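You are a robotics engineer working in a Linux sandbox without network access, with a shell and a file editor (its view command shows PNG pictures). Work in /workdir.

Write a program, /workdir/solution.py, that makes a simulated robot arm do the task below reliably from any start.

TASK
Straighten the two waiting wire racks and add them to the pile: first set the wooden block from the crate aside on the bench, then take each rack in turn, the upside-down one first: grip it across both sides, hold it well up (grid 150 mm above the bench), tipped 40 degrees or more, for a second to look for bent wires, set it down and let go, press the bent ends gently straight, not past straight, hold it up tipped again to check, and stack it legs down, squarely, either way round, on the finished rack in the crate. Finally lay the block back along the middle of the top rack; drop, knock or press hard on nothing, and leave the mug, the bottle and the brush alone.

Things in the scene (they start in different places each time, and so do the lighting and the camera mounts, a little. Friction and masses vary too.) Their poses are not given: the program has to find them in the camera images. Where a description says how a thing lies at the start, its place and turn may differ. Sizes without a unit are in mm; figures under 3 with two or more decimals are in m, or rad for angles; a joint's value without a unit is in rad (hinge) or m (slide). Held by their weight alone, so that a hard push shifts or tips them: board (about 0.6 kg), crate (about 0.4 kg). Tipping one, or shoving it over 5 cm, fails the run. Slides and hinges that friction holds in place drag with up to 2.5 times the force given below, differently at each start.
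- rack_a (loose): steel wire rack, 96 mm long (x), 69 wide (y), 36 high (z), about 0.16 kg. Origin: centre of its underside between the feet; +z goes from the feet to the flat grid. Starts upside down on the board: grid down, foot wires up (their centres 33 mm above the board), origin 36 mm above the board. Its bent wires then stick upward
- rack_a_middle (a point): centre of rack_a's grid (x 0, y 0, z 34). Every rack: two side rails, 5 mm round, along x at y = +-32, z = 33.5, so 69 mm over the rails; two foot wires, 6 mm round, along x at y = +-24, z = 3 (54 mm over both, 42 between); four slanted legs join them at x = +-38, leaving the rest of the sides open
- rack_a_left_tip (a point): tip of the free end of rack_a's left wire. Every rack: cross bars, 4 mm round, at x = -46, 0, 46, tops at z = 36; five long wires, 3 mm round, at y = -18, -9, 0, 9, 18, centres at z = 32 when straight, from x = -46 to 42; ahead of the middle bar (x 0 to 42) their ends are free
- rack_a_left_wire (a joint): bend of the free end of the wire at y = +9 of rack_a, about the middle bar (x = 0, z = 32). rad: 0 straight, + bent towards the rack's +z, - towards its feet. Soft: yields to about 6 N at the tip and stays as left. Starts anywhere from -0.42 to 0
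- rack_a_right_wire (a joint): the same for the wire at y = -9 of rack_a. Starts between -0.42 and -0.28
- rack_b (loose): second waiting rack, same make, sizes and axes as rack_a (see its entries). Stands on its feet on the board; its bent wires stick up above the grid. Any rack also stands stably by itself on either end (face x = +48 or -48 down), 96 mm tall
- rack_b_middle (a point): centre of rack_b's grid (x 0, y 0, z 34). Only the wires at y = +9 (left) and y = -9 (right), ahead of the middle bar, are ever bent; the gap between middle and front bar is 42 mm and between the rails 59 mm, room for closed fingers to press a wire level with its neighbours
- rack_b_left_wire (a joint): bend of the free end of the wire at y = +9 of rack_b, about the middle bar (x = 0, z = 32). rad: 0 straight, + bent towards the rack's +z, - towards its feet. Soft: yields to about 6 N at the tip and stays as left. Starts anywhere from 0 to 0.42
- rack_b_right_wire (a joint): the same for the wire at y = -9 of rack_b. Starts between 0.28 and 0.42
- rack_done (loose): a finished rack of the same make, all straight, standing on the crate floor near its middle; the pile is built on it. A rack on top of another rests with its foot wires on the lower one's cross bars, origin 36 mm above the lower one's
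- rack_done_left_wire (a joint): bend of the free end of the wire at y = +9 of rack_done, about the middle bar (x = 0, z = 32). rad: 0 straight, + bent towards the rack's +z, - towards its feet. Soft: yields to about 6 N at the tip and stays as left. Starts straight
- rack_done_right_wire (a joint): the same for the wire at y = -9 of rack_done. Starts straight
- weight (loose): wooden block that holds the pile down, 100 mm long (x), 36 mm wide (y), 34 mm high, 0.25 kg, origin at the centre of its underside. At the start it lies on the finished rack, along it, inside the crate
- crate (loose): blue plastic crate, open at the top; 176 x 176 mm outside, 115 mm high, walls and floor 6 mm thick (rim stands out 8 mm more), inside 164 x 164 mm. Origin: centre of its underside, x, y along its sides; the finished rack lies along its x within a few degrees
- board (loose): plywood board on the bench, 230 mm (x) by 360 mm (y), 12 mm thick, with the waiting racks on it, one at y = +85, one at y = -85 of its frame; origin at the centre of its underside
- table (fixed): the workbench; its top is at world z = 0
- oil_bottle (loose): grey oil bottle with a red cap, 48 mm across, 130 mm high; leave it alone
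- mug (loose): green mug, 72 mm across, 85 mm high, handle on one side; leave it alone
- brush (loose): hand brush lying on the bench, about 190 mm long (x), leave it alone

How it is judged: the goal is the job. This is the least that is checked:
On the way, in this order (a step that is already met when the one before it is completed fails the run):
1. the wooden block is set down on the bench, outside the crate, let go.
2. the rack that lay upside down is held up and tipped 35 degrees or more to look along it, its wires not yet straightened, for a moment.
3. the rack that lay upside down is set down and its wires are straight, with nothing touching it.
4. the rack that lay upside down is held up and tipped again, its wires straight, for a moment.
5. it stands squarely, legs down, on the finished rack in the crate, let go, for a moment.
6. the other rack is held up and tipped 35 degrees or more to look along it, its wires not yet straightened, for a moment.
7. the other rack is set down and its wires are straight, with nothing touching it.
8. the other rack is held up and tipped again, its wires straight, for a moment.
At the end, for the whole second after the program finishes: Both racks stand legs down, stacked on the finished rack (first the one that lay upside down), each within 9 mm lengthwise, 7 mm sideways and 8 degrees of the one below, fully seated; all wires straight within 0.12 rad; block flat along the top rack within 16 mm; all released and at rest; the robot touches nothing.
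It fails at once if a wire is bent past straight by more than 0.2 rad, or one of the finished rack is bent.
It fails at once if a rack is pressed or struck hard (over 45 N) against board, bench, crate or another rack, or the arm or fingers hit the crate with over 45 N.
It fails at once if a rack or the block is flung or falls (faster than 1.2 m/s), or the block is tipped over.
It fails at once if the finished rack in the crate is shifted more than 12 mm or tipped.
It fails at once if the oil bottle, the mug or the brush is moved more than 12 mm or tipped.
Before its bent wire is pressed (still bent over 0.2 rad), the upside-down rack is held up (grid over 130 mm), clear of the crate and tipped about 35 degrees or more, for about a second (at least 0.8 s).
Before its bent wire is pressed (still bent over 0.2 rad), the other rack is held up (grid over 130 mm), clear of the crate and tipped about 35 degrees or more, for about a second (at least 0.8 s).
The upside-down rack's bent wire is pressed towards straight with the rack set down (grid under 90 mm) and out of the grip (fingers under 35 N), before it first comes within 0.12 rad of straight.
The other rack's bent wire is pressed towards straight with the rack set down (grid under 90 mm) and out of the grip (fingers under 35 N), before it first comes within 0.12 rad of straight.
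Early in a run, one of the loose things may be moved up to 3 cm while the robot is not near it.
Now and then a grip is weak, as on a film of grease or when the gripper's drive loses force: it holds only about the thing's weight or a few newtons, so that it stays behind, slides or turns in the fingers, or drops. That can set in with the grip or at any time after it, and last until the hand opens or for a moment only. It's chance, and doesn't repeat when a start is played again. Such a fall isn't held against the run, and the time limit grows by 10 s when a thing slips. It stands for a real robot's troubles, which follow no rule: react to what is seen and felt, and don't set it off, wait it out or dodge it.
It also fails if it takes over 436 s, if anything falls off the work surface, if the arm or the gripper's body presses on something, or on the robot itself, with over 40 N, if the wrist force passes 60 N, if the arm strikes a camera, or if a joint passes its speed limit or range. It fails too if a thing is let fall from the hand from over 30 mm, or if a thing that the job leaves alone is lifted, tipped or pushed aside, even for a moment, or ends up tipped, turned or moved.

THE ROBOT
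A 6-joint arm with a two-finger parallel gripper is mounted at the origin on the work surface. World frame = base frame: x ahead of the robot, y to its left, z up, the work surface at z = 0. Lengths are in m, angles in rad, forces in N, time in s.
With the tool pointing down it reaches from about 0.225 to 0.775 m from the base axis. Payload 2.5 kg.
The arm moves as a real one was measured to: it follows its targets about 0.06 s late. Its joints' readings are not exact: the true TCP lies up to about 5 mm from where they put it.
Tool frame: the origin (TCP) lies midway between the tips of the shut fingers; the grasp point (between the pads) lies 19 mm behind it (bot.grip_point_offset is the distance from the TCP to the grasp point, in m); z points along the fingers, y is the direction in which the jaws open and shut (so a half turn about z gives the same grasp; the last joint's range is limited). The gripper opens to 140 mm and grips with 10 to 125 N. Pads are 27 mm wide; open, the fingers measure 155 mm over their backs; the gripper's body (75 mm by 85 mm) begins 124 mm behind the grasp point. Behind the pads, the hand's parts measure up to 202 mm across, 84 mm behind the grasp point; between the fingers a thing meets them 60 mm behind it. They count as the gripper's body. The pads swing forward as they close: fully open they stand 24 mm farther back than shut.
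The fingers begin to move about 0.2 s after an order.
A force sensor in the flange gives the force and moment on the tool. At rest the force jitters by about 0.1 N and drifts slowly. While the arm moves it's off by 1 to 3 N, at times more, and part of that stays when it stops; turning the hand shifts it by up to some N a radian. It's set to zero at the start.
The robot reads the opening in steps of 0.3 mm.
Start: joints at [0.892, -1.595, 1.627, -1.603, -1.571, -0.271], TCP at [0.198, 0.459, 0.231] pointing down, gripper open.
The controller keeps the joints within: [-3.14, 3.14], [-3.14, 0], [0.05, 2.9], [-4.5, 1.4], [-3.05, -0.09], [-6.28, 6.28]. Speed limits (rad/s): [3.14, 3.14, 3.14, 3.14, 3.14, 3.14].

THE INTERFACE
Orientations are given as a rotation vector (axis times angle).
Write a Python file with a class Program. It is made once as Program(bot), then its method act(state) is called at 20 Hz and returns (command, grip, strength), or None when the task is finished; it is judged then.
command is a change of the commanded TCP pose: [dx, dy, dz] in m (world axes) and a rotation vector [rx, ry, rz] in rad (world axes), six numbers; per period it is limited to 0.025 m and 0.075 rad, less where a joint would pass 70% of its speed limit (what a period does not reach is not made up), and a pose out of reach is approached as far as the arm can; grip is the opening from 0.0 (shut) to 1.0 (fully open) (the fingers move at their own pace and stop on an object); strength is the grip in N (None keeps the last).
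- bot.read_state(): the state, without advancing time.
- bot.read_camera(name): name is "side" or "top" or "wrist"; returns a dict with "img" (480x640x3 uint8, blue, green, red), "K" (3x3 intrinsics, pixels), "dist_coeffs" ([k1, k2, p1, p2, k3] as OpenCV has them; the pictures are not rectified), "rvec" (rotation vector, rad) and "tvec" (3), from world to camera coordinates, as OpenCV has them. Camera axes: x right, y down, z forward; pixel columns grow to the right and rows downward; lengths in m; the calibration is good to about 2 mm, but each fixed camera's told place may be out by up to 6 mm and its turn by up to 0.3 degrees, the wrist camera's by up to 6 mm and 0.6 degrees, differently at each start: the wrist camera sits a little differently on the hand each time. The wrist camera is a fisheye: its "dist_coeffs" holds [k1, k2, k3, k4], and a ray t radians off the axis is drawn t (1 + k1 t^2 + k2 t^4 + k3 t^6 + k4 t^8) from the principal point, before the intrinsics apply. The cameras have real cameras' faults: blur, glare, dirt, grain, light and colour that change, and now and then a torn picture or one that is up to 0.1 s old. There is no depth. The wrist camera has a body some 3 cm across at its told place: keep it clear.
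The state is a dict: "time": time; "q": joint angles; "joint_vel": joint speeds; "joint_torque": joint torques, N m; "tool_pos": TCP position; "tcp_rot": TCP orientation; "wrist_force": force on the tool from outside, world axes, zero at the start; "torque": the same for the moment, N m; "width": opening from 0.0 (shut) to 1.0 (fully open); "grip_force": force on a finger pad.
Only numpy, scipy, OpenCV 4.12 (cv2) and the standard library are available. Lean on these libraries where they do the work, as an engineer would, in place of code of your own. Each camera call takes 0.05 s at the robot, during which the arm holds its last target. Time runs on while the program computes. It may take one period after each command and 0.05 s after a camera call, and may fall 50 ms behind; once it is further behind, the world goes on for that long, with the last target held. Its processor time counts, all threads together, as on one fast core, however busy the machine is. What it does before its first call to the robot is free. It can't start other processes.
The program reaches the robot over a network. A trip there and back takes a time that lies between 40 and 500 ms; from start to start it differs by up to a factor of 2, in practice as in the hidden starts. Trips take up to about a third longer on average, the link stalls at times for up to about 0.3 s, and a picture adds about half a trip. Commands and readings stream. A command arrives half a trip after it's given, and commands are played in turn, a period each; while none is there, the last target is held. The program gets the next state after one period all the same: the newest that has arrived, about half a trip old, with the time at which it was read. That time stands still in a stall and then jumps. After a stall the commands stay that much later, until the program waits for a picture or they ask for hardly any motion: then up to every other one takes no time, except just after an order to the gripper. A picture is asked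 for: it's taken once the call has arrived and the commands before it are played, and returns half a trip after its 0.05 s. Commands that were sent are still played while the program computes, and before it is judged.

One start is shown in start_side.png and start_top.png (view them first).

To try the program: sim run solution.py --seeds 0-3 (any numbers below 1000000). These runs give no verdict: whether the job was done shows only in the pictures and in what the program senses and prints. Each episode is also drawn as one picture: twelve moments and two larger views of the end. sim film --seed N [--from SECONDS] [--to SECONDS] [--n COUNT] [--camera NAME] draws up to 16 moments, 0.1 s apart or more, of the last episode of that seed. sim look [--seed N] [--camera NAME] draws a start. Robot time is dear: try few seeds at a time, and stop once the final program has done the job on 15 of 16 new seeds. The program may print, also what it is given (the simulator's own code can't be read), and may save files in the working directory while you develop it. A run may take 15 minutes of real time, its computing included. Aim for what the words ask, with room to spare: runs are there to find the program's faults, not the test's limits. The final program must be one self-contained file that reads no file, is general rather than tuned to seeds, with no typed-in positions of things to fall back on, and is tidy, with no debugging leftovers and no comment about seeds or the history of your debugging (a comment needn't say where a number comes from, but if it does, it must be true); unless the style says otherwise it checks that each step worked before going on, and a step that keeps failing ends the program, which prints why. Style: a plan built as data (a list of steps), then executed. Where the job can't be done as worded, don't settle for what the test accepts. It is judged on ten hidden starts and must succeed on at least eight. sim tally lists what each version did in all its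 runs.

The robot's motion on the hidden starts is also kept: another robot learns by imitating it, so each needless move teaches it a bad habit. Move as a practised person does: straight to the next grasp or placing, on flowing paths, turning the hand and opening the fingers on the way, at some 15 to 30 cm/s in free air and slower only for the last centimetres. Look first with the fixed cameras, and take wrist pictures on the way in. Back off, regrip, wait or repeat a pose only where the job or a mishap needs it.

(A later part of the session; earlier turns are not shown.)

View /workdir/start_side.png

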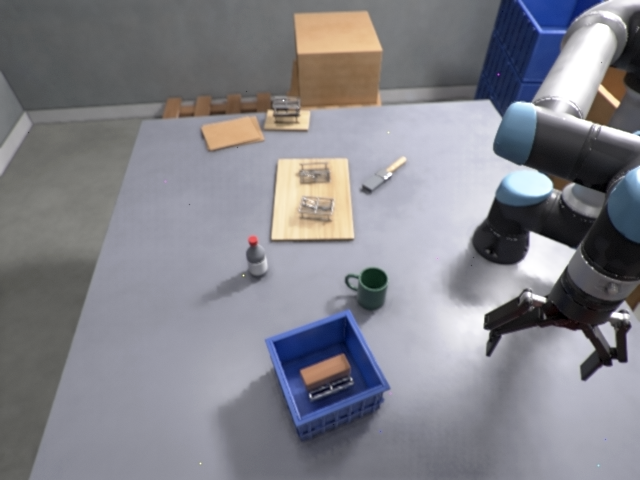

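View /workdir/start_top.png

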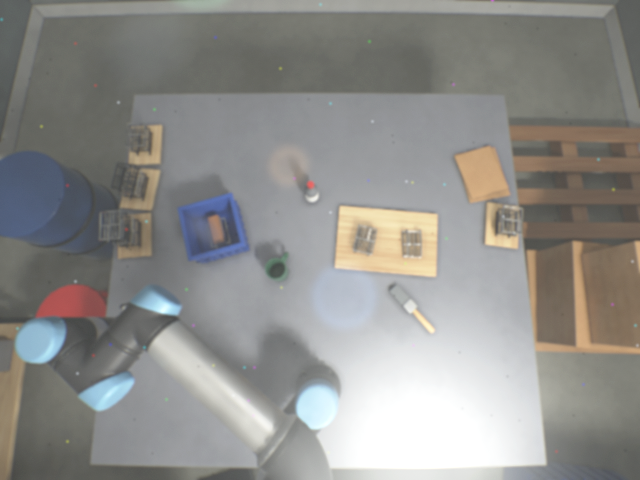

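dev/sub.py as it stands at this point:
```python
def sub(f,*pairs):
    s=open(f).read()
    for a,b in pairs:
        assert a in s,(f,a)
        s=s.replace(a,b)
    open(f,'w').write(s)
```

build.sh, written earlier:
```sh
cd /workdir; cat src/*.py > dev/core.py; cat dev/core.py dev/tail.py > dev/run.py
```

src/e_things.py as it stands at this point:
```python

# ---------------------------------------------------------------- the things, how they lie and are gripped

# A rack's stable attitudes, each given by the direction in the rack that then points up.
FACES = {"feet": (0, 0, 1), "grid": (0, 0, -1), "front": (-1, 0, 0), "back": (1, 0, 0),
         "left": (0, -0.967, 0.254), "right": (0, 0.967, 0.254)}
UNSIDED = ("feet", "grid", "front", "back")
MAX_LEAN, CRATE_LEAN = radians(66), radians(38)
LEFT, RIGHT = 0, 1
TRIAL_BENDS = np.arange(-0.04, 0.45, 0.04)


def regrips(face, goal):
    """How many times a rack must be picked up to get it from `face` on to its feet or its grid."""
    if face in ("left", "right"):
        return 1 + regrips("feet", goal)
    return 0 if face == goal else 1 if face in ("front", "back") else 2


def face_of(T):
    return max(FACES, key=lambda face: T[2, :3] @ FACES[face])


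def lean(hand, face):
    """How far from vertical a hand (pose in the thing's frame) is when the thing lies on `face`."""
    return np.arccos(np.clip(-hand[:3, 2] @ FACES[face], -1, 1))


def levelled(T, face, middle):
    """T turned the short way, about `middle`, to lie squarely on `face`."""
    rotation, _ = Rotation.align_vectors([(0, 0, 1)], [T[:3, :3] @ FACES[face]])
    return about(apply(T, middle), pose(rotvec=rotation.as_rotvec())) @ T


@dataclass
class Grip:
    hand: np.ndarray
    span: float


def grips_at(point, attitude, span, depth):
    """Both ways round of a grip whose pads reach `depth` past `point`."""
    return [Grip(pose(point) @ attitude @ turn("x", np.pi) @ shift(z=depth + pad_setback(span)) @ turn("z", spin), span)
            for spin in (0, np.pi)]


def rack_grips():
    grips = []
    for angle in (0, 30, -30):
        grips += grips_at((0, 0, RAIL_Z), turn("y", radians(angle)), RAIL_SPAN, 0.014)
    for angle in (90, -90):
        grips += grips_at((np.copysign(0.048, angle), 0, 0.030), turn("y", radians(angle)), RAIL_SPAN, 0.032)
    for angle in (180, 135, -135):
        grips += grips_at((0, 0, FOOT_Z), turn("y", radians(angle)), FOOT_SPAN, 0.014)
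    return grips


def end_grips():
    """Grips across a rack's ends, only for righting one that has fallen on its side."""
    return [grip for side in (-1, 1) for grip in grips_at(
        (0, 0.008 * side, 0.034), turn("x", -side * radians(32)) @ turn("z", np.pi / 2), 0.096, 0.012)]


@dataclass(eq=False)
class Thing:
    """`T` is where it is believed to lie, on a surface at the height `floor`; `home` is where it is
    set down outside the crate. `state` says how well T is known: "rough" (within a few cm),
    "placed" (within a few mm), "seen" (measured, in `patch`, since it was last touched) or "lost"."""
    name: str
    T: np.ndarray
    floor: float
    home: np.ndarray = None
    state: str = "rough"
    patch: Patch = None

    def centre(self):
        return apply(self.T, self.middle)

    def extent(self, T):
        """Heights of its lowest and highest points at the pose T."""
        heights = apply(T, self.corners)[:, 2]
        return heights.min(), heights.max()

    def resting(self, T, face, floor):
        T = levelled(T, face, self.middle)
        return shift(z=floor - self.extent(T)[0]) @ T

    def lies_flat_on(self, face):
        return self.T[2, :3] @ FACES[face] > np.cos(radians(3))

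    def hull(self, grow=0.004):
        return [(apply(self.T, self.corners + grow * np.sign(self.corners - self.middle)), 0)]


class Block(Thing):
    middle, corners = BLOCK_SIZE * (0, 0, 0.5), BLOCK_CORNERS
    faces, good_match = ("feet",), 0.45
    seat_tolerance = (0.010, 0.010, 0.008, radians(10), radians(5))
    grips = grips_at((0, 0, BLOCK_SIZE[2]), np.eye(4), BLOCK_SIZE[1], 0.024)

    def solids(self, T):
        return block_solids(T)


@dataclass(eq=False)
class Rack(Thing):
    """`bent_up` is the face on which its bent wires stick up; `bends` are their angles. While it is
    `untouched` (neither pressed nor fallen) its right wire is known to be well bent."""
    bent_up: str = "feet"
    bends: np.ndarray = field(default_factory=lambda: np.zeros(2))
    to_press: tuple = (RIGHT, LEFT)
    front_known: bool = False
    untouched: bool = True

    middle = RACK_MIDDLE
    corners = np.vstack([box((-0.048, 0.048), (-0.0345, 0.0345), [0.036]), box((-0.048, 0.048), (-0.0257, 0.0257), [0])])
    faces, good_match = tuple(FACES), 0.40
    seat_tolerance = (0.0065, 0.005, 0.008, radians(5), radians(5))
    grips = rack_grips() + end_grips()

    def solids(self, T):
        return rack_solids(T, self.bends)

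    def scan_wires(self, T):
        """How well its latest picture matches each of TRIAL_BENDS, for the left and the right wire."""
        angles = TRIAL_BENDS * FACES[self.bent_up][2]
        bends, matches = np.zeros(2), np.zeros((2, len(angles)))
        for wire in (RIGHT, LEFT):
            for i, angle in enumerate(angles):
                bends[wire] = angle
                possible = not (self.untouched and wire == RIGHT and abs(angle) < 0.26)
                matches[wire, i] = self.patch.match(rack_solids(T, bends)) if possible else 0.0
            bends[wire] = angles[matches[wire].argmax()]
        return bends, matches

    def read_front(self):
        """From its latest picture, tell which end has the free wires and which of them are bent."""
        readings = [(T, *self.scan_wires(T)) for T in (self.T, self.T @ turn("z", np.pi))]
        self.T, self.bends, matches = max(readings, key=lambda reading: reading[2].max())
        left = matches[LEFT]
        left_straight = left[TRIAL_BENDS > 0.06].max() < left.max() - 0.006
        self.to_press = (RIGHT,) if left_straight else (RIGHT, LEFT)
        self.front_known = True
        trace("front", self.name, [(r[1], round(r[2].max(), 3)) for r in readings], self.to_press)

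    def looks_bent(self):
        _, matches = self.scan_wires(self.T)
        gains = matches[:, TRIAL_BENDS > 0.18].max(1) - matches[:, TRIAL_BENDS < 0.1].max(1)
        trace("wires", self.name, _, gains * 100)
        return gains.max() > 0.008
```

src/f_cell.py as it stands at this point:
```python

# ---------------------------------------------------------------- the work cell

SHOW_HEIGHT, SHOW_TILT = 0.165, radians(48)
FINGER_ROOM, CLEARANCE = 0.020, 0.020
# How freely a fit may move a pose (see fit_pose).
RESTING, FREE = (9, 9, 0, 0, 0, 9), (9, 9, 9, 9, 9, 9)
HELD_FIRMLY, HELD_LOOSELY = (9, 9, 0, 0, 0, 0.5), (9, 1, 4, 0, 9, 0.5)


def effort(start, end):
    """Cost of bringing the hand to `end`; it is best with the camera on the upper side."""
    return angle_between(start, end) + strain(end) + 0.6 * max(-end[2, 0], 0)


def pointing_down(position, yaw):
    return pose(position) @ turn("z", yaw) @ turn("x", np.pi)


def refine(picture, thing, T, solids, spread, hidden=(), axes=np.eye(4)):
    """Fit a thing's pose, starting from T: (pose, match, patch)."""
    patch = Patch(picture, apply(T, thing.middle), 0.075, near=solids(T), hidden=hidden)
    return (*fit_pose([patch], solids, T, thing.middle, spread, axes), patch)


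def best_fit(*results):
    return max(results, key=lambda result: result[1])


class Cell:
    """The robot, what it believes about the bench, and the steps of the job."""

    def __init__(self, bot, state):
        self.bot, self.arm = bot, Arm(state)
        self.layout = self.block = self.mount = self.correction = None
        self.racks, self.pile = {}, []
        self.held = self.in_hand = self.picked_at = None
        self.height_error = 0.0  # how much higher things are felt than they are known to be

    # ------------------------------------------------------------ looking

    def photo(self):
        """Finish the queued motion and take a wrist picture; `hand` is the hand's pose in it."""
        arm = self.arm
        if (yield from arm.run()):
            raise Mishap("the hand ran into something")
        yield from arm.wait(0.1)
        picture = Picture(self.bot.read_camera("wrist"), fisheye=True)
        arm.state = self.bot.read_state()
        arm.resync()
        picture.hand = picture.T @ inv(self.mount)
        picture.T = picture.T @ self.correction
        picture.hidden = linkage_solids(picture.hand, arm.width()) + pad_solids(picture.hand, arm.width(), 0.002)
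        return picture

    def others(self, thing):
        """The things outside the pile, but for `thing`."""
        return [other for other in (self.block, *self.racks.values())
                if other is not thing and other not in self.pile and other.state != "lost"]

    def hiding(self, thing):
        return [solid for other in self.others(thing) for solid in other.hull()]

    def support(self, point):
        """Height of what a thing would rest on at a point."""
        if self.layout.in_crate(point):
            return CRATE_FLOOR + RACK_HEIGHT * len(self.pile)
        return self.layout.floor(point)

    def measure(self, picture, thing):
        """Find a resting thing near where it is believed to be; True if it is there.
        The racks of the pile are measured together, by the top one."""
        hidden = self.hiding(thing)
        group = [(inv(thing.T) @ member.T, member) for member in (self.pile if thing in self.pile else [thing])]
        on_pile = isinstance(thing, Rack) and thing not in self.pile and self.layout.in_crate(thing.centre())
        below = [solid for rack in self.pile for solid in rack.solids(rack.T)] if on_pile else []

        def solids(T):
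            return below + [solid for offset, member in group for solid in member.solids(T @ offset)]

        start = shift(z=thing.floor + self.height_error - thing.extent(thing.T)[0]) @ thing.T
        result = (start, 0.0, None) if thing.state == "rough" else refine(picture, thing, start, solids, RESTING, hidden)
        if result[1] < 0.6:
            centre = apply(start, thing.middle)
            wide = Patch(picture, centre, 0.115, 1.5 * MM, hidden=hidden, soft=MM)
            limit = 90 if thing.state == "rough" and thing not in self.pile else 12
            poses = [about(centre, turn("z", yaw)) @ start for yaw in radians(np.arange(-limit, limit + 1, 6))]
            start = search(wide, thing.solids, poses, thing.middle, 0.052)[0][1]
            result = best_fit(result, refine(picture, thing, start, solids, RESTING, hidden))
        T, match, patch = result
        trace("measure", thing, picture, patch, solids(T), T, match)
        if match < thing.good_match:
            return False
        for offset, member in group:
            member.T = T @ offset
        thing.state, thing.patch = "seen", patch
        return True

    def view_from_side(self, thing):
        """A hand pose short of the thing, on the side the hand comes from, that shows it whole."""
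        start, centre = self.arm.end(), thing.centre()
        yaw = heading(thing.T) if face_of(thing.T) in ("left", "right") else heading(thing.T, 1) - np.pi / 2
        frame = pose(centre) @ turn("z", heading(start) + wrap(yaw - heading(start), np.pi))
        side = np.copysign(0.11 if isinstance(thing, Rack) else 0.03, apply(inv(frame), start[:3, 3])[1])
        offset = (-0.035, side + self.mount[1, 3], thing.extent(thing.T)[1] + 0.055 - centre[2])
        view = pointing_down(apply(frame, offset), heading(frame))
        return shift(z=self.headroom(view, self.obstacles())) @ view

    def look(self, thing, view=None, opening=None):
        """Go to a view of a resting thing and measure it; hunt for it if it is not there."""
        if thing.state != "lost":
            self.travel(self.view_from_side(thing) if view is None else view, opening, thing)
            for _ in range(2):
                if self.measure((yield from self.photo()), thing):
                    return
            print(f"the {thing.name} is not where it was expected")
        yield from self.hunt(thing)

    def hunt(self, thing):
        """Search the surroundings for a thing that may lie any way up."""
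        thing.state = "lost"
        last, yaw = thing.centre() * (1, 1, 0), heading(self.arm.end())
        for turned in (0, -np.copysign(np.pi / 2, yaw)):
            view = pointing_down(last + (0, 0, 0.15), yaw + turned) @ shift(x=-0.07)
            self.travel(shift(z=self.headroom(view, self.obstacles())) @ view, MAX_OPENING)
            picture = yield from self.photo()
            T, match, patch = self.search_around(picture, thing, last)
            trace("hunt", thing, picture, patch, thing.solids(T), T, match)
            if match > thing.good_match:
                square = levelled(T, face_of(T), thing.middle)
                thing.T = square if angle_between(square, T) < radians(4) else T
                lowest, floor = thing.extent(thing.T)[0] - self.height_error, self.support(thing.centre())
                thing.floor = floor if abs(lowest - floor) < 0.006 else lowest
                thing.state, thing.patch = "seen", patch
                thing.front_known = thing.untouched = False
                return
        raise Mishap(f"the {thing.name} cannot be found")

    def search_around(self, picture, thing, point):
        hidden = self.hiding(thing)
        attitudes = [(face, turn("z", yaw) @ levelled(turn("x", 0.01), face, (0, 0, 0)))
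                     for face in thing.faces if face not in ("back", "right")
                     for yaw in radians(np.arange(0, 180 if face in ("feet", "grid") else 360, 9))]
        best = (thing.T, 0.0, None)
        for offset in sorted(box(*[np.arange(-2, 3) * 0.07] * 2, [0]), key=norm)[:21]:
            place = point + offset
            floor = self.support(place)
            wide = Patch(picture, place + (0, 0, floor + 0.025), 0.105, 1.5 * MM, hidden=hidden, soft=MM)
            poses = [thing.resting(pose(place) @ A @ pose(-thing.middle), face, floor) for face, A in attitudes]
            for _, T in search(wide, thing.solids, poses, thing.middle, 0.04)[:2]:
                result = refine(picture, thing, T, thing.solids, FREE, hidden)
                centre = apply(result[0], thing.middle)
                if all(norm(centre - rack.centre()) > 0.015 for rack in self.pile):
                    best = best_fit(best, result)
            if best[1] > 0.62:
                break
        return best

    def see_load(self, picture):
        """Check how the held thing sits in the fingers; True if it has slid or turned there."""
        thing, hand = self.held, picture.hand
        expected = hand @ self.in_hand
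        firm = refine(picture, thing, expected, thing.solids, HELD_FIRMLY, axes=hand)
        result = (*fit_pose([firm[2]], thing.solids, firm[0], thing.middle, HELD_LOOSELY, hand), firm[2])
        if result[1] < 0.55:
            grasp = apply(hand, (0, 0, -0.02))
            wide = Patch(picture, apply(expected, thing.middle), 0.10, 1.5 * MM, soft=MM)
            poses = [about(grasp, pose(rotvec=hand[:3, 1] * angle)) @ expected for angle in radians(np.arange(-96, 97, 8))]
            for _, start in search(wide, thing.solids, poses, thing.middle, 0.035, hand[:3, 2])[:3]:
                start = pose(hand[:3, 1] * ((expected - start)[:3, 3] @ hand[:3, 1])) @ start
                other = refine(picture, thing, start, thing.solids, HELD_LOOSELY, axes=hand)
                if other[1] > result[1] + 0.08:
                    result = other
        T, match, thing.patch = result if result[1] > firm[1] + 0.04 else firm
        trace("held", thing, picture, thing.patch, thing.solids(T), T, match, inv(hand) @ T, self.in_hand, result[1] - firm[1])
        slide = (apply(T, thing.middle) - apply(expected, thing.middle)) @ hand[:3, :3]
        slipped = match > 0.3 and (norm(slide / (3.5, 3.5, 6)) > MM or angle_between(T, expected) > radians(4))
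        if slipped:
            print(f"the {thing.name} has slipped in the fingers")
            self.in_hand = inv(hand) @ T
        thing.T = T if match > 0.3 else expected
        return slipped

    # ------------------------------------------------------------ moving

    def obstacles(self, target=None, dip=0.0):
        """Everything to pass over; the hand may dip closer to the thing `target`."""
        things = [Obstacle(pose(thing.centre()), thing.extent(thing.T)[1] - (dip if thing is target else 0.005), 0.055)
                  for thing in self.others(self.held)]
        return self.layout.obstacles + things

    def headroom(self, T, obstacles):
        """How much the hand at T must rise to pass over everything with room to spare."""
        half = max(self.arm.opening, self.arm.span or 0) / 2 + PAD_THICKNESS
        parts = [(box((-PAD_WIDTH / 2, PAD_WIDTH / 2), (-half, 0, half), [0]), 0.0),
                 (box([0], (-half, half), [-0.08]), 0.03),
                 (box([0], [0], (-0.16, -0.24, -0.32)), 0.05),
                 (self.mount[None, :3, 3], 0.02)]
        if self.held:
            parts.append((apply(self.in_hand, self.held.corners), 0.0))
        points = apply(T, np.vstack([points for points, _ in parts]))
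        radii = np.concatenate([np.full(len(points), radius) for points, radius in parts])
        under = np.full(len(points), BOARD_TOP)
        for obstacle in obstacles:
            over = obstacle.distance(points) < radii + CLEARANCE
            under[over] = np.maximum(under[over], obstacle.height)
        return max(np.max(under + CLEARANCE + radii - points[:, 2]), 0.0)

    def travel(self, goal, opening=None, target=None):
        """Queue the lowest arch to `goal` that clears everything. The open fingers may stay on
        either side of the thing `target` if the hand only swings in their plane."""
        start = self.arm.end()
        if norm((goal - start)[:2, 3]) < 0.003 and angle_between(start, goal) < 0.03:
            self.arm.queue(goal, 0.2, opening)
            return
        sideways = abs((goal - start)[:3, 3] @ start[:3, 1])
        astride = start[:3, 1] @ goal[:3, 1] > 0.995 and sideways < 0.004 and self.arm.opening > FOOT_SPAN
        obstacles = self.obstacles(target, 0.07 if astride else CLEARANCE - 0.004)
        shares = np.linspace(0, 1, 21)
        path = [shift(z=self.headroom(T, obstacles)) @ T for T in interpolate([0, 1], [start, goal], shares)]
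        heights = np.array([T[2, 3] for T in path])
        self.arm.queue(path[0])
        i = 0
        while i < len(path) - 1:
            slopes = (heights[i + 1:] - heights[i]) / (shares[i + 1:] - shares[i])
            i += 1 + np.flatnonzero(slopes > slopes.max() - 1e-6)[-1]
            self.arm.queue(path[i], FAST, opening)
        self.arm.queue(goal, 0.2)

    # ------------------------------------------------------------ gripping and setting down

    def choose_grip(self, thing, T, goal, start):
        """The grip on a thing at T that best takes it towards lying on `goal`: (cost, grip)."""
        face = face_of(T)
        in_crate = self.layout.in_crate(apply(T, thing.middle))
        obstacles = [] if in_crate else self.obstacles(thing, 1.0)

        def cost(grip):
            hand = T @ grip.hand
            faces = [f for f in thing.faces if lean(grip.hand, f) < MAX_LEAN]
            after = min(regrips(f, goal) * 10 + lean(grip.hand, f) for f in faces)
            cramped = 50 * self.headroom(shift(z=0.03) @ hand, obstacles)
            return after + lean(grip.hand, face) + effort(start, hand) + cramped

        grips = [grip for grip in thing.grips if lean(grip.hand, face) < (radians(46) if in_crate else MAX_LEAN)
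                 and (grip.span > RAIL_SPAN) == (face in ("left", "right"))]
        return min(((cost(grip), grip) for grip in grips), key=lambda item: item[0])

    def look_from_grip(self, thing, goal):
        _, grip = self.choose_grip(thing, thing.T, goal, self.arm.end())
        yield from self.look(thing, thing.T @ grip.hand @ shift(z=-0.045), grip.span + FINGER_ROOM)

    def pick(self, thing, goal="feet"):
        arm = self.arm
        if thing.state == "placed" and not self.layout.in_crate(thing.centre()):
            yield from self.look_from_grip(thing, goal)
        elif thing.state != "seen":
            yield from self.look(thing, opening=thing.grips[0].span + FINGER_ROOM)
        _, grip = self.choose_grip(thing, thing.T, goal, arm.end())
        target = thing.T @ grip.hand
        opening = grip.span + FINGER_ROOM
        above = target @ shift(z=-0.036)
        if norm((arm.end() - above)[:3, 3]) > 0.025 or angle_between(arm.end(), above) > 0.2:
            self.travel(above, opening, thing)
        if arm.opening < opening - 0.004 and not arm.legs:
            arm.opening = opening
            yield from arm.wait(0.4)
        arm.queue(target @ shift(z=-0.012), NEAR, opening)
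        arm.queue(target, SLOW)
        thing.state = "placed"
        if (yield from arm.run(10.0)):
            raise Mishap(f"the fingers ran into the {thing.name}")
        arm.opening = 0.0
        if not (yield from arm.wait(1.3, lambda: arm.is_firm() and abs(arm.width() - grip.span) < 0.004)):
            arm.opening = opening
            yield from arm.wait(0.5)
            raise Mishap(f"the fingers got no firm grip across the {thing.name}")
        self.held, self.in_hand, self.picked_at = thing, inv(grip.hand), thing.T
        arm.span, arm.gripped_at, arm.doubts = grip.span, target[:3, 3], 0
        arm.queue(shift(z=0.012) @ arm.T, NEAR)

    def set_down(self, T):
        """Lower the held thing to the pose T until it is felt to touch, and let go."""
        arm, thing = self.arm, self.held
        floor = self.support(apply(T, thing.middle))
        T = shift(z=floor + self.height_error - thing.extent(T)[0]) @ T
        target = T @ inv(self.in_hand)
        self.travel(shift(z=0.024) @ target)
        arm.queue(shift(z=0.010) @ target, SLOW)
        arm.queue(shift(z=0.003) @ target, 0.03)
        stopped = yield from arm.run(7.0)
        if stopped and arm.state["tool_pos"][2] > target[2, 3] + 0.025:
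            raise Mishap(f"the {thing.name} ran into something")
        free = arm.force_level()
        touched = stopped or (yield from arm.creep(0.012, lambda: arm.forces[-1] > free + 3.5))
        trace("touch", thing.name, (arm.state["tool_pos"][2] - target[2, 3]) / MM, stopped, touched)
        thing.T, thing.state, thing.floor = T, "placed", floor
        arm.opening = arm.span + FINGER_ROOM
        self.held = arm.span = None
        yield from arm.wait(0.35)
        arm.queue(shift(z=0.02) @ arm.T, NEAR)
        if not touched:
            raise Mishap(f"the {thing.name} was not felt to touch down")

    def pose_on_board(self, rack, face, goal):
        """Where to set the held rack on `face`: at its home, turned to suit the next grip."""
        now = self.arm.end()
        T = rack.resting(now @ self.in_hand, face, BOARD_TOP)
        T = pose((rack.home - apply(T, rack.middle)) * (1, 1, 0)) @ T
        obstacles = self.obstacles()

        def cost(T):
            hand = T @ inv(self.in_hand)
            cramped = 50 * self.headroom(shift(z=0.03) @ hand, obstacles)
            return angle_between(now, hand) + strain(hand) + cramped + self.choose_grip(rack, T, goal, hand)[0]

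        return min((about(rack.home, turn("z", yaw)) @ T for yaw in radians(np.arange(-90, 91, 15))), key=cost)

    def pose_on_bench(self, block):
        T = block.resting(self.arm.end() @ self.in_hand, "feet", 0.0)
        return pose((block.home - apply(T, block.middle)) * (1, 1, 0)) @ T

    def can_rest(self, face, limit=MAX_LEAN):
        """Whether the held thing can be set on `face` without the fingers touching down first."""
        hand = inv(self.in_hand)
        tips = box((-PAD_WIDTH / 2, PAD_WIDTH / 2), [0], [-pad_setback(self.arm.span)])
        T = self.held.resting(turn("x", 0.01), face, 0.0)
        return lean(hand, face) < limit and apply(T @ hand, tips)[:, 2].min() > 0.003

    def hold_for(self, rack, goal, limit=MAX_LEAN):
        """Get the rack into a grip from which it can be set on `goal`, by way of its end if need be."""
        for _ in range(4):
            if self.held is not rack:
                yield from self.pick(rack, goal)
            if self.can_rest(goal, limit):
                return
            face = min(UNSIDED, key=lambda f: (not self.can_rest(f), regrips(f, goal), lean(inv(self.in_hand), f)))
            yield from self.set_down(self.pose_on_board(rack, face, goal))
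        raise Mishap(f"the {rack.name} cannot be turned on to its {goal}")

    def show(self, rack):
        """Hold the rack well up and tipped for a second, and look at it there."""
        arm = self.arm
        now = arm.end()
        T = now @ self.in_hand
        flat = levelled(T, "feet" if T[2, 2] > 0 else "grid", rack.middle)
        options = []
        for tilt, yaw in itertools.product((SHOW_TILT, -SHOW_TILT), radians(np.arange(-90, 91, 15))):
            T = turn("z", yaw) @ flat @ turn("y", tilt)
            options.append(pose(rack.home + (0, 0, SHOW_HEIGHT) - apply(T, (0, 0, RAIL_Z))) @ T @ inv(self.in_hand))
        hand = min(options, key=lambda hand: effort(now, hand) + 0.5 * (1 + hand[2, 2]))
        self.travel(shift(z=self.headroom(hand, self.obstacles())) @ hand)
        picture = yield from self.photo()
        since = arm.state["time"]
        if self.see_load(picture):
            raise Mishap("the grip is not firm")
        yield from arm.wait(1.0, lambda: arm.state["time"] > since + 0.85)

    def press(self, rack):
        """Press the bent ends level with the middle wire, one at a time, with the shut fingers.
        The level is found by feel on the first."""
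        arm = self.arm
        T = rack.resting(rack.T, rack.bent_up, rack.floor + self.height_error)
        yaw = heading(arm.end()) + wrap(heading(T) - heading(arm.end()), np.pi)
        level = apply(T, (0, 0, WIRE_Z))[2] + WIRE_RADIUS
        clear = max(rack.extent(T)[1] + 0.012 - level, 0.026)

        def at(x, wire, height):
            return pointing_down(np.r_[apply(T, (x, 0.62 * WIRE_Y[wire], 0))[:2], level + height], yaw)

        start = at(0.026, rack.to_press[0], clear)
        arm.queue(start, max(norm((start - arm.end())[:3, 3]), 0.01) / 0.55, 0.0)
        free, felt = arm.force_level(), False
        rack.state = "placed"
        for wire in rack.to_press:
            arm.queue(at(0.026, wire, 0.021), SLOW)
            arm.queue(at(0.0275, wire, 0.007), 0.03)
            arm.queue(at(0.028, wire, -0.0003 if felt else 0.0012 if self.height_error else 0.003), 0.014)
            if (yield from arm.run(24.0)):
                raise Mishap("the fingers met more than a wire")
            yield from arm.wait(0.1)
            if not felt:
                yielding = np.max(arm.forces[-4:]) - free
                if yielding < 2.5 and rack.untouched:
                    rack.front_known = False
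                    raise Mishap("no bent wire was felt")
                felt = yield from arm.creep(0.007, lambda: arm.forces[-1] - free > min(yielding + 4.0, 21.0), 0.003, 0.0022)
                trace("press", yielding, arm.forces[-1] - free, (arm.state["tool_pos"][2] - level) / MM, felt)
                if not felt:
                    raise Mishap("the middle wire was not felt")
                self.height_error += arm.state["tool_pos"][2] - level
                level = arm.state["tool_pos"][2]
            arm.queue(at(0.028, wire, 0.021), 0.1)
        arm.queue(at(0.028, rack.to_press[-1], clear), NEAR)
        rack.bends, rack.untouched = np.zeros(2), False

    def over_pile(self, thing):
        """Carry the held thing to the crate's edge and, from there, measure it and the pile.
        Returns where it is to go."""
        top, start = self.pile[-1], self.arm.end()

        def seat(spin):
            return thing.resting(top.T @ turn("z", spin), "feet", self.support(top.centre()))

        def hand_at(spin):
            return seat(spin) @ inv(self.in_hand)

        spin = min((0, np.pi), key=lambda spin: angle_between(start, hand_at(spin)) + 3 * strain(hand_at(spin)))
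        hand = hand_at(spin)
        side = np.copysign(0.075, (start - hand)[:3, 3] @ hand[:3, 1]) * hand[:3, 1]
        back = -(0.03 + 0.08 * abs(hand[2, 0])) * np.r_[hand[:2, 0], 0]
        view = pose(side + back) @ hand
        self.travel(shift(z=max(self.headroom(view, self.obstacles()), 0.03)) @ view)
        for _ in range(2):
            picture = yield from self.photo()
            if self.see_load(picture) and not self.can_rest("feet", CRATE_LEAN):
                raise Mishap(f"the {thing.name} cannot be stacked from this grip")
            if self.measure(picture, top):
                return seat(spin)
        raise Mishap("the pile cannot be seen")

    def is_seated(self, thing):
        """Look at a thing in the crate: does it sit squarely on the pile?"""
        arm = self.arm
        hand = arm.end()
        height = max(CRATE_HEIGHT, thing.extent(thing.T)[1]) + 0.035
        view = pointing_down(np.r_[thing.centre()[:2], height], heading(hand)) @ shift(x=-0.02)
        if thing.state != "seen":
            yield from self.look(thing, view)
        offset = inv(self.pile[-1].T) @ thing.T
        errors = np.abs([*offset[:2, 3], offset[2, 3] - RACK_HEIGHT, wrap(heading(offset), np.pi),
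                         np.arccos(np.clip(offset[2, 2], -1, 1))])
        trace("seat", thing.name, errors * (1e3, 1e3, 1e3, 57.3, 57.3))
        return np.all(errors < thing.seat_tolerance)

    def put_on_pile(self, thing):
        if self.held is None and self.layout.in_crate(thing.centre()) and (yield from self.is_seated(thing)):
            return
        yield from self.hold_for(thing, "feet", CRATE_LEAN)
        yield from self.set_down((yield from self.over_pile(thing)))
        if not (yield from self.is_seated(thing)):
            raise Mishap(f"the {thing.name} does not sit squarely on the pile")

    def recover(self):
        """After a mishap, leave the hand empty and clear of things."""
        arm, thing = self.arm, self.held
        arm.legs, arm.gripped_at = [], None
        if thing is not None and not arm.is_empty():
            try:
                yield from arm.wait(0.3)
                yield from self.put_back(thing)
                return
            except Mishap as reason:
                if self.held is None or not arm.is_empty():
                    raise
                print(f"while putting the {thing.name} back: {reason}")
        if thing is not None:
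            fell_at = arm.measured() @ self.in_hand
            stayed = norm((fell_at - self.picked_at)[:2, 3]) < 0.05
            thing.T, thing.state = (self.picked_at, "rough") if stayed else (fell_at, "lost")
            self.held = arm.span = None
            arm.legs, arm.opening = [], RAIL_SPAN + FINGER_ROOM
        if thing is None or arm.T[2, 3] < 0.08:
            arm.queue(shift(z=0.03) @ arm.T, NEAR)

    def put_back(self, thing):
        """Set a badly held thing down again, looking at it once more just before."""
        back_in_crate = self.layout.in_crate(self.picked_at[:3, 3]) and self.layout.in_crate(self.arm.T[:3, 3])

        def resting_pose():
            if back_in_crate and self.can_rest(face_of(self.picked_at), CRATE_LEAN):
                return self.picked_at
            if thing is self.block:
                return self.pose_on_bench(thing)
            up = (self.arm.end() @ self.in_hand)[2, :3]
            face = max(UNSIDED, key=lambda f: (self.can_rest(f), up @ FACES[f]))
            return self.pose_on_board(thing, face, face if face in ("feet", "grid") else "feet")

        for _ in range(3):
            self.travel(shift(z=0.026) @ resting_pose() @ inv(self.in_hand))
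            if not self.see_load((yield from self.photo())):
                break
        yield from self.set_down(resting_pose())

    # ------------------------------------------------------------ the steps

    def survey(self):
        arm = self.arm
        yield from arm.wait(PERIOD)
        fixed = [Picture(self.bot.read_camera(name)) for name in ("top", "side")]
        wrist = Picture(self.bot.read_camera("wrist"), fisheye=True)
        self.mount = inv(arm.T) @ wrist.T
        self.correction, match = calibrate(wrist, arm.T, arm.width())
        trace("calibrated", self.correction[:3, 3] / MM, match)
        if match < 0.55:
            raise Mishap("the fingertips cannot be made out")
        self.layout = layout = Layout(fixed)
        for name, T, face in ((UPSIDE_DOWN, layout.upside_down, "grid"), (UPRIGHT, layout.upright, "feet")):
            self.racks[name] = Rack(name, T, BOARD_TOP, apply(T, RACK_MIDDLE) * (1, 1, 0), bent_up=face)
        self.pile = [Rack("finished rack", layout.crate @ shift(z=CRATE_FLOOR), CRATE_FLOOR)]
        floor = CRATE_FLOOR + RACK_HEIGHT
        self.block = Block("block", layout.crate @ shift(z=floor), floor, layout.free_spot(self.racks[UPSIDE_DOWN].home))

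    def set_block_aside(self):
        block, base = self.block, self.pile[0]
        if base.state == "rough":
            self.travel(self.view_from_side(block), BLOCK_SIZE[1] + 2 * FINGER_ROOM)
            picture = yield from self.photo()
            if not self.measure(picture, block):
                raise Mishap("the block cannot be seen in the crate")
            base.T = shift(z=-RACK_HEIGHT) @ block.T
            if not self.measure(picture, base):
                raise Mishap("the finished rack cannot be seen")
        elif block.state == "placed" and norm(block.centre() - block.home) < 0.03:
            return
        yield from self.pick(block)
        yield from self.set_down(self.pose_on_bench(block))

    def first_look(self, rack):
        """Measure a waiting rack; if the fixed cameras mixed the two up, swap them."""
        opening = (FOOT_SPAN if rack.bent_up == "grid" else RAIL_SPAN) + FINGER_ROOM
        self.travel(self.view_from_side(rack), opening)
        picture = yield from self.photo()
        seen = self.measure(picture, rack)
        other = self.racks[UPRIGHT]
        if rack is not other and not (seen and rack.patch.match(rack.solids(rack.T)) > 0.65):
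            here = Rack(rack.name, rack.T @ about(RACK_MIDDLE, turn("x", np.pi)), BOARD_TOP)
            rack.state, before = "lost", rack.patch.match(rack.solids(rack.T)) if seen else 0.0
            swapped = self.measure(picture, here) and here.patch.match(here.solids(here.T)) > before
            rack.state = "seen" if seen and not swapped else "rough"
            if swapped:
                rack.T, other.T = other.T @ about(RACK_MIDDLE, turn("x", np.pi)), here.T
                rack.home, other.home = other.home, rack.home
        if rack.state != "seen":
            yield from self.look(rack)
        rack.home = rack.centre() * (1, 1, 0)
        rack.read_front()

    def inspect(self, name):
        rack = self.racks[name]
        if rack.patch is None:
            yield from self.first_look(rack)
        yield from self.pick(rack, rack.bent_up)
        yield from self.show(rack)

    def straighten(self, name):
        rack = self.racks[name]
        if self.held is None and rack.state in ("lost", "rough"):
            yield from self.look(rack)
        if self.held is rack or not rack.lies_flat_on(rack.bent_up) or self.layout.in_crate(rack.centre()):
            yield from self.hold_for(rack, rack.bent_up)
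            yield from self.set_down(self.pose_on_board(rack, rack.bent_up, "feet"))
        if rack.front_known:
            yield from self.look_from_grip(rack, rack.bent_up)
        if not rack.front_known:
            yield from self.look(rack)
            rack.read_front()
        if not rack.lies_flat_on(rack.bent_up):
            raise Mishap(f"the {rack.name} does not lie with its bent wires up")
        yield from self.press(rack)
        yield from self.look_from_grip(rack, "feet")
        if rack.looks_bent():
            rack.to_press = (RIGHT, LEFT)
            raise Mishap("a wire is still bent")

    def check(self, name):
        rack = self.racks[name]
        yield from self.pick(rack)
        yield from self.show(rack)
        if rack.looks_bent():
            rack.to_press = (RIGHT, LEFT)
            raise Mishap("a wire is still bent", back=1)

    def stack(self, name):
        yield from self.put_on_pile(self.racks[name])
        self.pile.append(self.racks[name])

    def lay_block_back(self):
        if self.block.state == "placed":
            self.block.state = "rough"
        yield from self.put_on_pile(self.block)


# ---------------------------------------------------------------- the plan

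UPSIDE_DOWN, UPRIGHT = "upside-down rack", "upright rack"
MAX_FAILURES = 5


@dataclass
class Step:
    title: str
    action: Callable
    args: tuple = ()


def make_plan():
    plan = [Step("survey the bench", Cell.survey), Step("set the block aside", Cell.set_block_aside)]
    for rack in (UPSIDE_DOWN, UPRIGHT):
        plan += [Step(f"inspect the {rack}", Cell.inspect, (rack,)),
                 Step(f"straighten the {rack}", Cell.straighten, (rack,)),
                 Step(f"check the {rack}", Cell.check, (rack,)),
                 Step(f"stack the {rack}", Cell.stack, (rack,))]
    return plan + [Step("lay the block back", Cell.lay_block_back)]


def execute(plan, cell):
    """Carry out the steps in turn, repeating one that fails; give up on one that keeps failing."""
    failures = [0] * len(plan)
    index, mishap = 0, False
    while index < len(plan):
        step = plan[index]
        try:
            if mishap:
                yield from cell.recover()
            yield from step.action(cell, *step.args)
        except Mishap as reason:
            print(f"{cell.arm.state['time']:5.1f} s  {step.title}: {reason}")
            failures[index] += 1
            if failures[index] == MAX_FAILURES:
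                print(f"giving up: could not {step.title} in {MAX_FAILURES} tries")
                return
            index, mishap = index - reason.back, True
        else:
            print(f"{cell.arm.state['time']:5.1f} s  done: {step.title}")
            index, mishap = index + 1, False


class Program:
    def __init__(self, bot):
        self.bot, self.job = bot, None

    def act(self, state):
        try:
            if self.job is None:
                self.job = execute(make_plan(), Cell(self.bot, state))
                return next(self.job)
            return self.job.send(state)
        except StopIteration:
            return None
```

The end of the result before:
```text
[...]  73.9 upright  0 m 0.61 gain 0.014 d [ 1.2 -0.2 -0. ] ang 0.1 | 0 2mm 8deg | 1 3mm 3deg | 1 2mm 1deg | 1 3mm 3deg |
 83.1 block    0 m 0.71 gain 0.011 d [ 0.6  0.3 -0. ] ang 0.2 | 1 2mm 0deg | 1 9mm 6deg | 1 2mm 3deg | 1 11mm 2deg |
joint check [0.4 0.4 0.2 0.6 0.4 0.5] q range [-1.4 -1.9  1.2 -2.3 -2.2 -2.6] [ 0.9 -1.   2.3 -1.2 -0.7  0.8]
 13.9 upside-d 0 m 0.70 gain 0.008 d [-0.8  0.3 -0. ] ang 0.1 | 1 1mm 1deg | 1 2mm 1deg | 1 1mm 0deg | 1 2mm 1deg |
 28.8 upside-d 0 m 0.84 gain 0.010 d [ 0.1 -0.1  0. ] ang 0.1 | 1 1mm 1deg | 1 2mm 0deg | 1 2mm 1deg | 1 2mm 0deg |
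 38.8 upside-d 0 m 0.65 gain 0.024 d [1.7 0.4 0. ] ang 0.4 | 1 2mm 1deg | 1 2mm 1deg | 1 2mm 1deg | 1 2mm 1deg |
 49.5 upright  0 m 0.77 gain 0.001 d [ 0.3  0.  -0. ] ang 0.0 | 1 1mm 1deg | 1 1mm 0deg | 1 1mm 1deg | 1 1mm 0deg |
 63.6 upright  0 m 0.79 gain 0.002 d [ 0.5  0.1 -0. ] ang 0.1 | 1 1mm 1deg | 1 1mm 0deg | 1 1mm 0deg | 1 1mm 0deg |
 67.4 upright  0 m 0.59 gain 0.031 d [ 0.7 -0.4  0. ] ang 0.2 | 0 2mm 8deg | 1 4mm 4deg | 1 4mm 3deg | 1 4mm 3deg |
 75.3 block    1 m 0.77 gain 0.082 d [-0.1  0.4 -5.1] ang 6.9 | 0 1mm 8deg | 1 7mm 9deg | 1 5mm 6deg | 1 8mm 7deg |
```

```bash
cd /workdir; python3 - <<'E'
import sys;sys.path.insert(0,'dev')
from sub import sub
sub('src/e_things.py',('''faces, good_match = ("feet",), 0.45''','''faces, good_match, slip_gain = ("feet",), 0.45, 0.12'''),
('''faces, good_match = tuple(FACES), 0.40''','''faces, good_match, slip_gain = tuple(FACES), 0.40, 0.04'''))
sub('src/f_cell.py',("firm[1] + 0.04","firm[1] + thing.slip_gain"))
E
cat > dev/summ.py <<'E'
import sys,re
for blk in re.split(r'(?m)^(?=seed \d+: )',open(sys.argv[1]).read()):
    L=blk.split('\n')
    if not L[0].startswith('seed'):continue
    print(L[0],L[1].split('):')[-1],L[3].strip())
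    g=lambda p:re.findall(p,blk)
    print('  min m',min(g(r'measure .* m (\S+)'),default=0),'held',min(g(r'held .* m (\S+)'),default=0),'cal',g(r'calibrated .*\] (\S{4})'),'touch',' '.join(g(r'touch \D+? (-?\d\S*)')),'| press',g(r'press (-?\d.*) (?:True|False)'))
    print('  seat',g(r'seat \D*?\[(.*)\]'));print('  wires',g(r'wires .*\] \[(.*)\]'))
    print('  front',[re.sub(r'array|np.float64|[()]','',x) for x in g(r'front up\S+ rack (.*)')])
    for l in L[4:]:
        if l.strip() and not re.search(r'done:|^\s*[\d.]+ (measure|held|touch|press|seat|wires|front|calibrated)|drawn|^\d+ run',l): print('  !!',l.strip())
    print('  END',[l for l in L if 'done:' in l][-1:])
E
sh dev/build.sh; sim run dev/run.py --seeds 5-12 > log1.txt; python3 dev/summ.py log1.txt
```

```text
seed 5: ran (83.75 s, 0.88 s of it while the program computed)  {'wrist_N': 52.47, 'joint_speed': 0.55} id 226356386
  min m 0.31 held 0.52 cal ['0.82'] touch 0.05 9.86 8.89 2.74 0.21 -0.2 -0.4 | press ['10.55 15.66 1.15', '8.45 14.11 -0.38']
  seat ['2.37 0.32 0.   0.2  0.  ', '0.4  0.01 0.   0.03 0.  ', '0.3  0.23 0.   0.05 0.  ']
  wires ['-0.04 -0.62', '-0.   -0.75', '-0.91 -0.4 ', '-0.57 -0.54']
  front ['[[-0.2 , -0.28], 0.748, [-0.04, -0.28], 0.517] 1, 0', '[[0.24, 0.28], 0.769, [0.  , 0.28], 0.591] 1, 0']
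  END ['     82.2 s  done: lay the block back']
seed 6: ran (90.32 s, 1.06 s of it while the program computed)  {'wrist_N': 23.58, 'joint_speed': 0.51} id 226356743
  min m 0.18 held 0.44 cal ['0.86'] touch -0.08 0.21 3.24 2.52 0.15 -0.23 -5.21 | press ['10.07 14.65 1.39', '7.87 12.99 -0.37']
  seat ['2.54 0.2  0.   0.08 0.  ', '0.23 0.37 0.   0.18 0.  ', '1.42 0.7  0.   0.04 0.  ']
  wires ['-0.17 -0.69', '-0.04 -0.85', '-0.75 -0.37', '-1.41 -0.56']
  front ['[[-0.2 , -0.28], 0.67, [-0.  , -0.28], 0.572] 1, 0', '[[0.08, 0.36], 0.825, [0.  , 0.28], 0.716] 1, 0']
  !! the block has slipped in the fingers
  END ['     88.8 s  done: lay the block back']
seed 7: ran (82.64 s, 0.79 s of it while the program computed)  {'wrist_N': 23.87, 'joint_speed': 0.53} id 226356660
  min m 0.66 held 0.58 cal ['0.85'] touch 0.36 0.19 2.24 3.74 0.24 -0.27 -0.94 | press ['9.03 13.12 1.27', '10.48 16.06 -0.58']
  seat ['2.13 1.06 0.   0.49 0.  ', '0.06 1.02 0.   0.12 0.  ', '0.56 0.94 0.   0.48 0.  ']
  wires ['-0.1  -0.82', '-0.9  -1.54', '-1.11 -0.43', '-1.58 -0.74']
  front ['[[-0.44, -0.36], 0.801, [-0.  , -0.28], 0.614] 1, 0', '[[0.04, 0.4 ], 0.824, [0.  , 0.28], 0.725] 1, 0']
  END ['     81.2 s  done: lay the block back']
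seed 8: ran (80.31 s, 0.69 s of it while the program computed)  {'wrist_N': 27.27, 'joint_speed': 0.52} id 226356678
  min m 0.56 held 0.45 cal ['0.93'] touch 0.28 0.17 2.88 1.96 0.17 -0.51 -0.76 | press ['15.69 20.81 0.98', '14.13 18.37 0.16']
  seat ['2.55 0.89 0.   0.01 0.  ', '0.02 0.68 0.   0.06 0.  ', '0.97 0.91 0.   0.13 0.  ']
  wires ['-0.09 -0.78', '-0.14 -1.11', '-1.28 -0.23', '-0.69  0.1 ']
  front ['[[-0.04, -0.28], 0.839, [-0.  , -0.28], 0.665] 1, 0', '[[0.  , 0.44], 0.878, [0.  , 0.28], 0.758] 1,']
  END ['     78.9 s  done: lay the block back']
seed 9: ran (86.92 s, 1.28 s of it while the program computed)  {'wrist_N': 22.49, 'joint_speed': 0.51} id 226476401
  min m 0.71 held 0.60 cal ['0.88'] touch -0.35 0.17 2.65 2.35 4.19 0.21 -0.03 -0.19 | press ['9.74 13.83 0.94', '10.03 15.75 0.18']
  seat ['2.89 0.25 0.   0.04 0.  ', '0.25 0.27 0.   0.18 0.  ', '0. 0. 0. 0. 0.']
  wires ['-0.07 -0.6 ', '-0.04 -0.64', '-0.13 -0.49', '-0.3  -0.85']
  front ['[[-0.  , -0.44], 0.797, [-0.04, -0.28], 0.662] 1,', '[[0.04, 0.28], 0.842, [-0.04,  0.28], 0.709] 1, 0']
  !! 35.5 s  stack the upside-down rack: the grip has gone weak
  END ['     85.5 s  done: lay the block back']
seed 10: ran (89.78 s, 0.9 s of it while the program computed)  {'wrist_N': 27.1, 'joint_speed': 0.55} id 226482286
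  min m 0.68 held 0.32 cal ['0.92'] touch 0.08 0.21 3.09 2.5 0.21 -0.1 -0.54 | press ['7.92 12.3 1.25', '8.8 13.71 -0.42']
  seat ['2.62 0.14 0.   0.09 0.  ', '0.36 0.06 0.   0.15 0.  ', '1.23 0.29 0.   0.17 0.  ']
  wires ['-0.11 -0.78', '-0.14 -1.24', '-1.33 -0.75', '-1.05 -0.8 ']
  front ['[[-0.28, -0.36], 0.816, [-0.  , -0.28], 0.581] 1, 0', '[[0.28, 0.28], 0.837, [0.  , 0.28], 0.659] 1, 0']
  END ['     88.3 s  done: lay the block back']
seed 11: ran (82.54 s, 1.58 s of it while the program computed)  {'wrist_N': 28.17, 'joint_speed': 0.5} id 226492097
  min m 0.17 held 0.20 cal ['0.83'] touch 0.37 8.78 1.95 0.86 0.22 -0.7 -6.53 | press ['11.22 15.7 1.42', '7.33 11.48 -0.56']
  seat ['1.71 1.82 0.   0.34 0.  ', '0.27 1.98 0.   0.13 0.  ', '2.3  1.56 0.   0.06 0.  ']
  wires [' 0.   -0.57', '-0.11 -0.79', '-0.98 -0.27', '-1.05 -0.15']
  front ['[[-0.24, -0.28], 0.689, [-0.  , -0.28], 0.544] 1, 0', '[[0.04, 0.4 ], 0.8, [0.  , 0.28], 0.694] 1, 0']
  !! the block has slipped in the fingers
  END ['     81.1 s  done: lay the block back']
seed 12: ran (86.14 s, 0.88 s of it while the program computed)  {'wrist_N': 25.69, 'joint_speed': 0.54} id 226502652
  min m 0.74 held 0.60 cal ['0.91'] touch 0.06 0.15 2.35 2.63 0.24 0.08 -0.62 | press ['11.0 16.02 1.16', '11.3 15.5 -0.23']
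  seat ['2.02 0.38 0.   0.09 0.  ', '0.39 0.06 0.   0.06 0.  ', '0.03 0.25 0.   0.08 0.  ']
  wires ['-0.09 -0.75', '-0.26 -0.85', '-0.89 -0.21', '-1.48 -0.6 ']
  front ['[[-0.  , -0.44], 0.791, [-0.08, -0.28], 0.65] 1, 0', '[[0.24, 0.28], 0.848, [-0.04,  0.28], 0.691] 1, 0']
  END ['     84.7 s  done: lay the block back']
```

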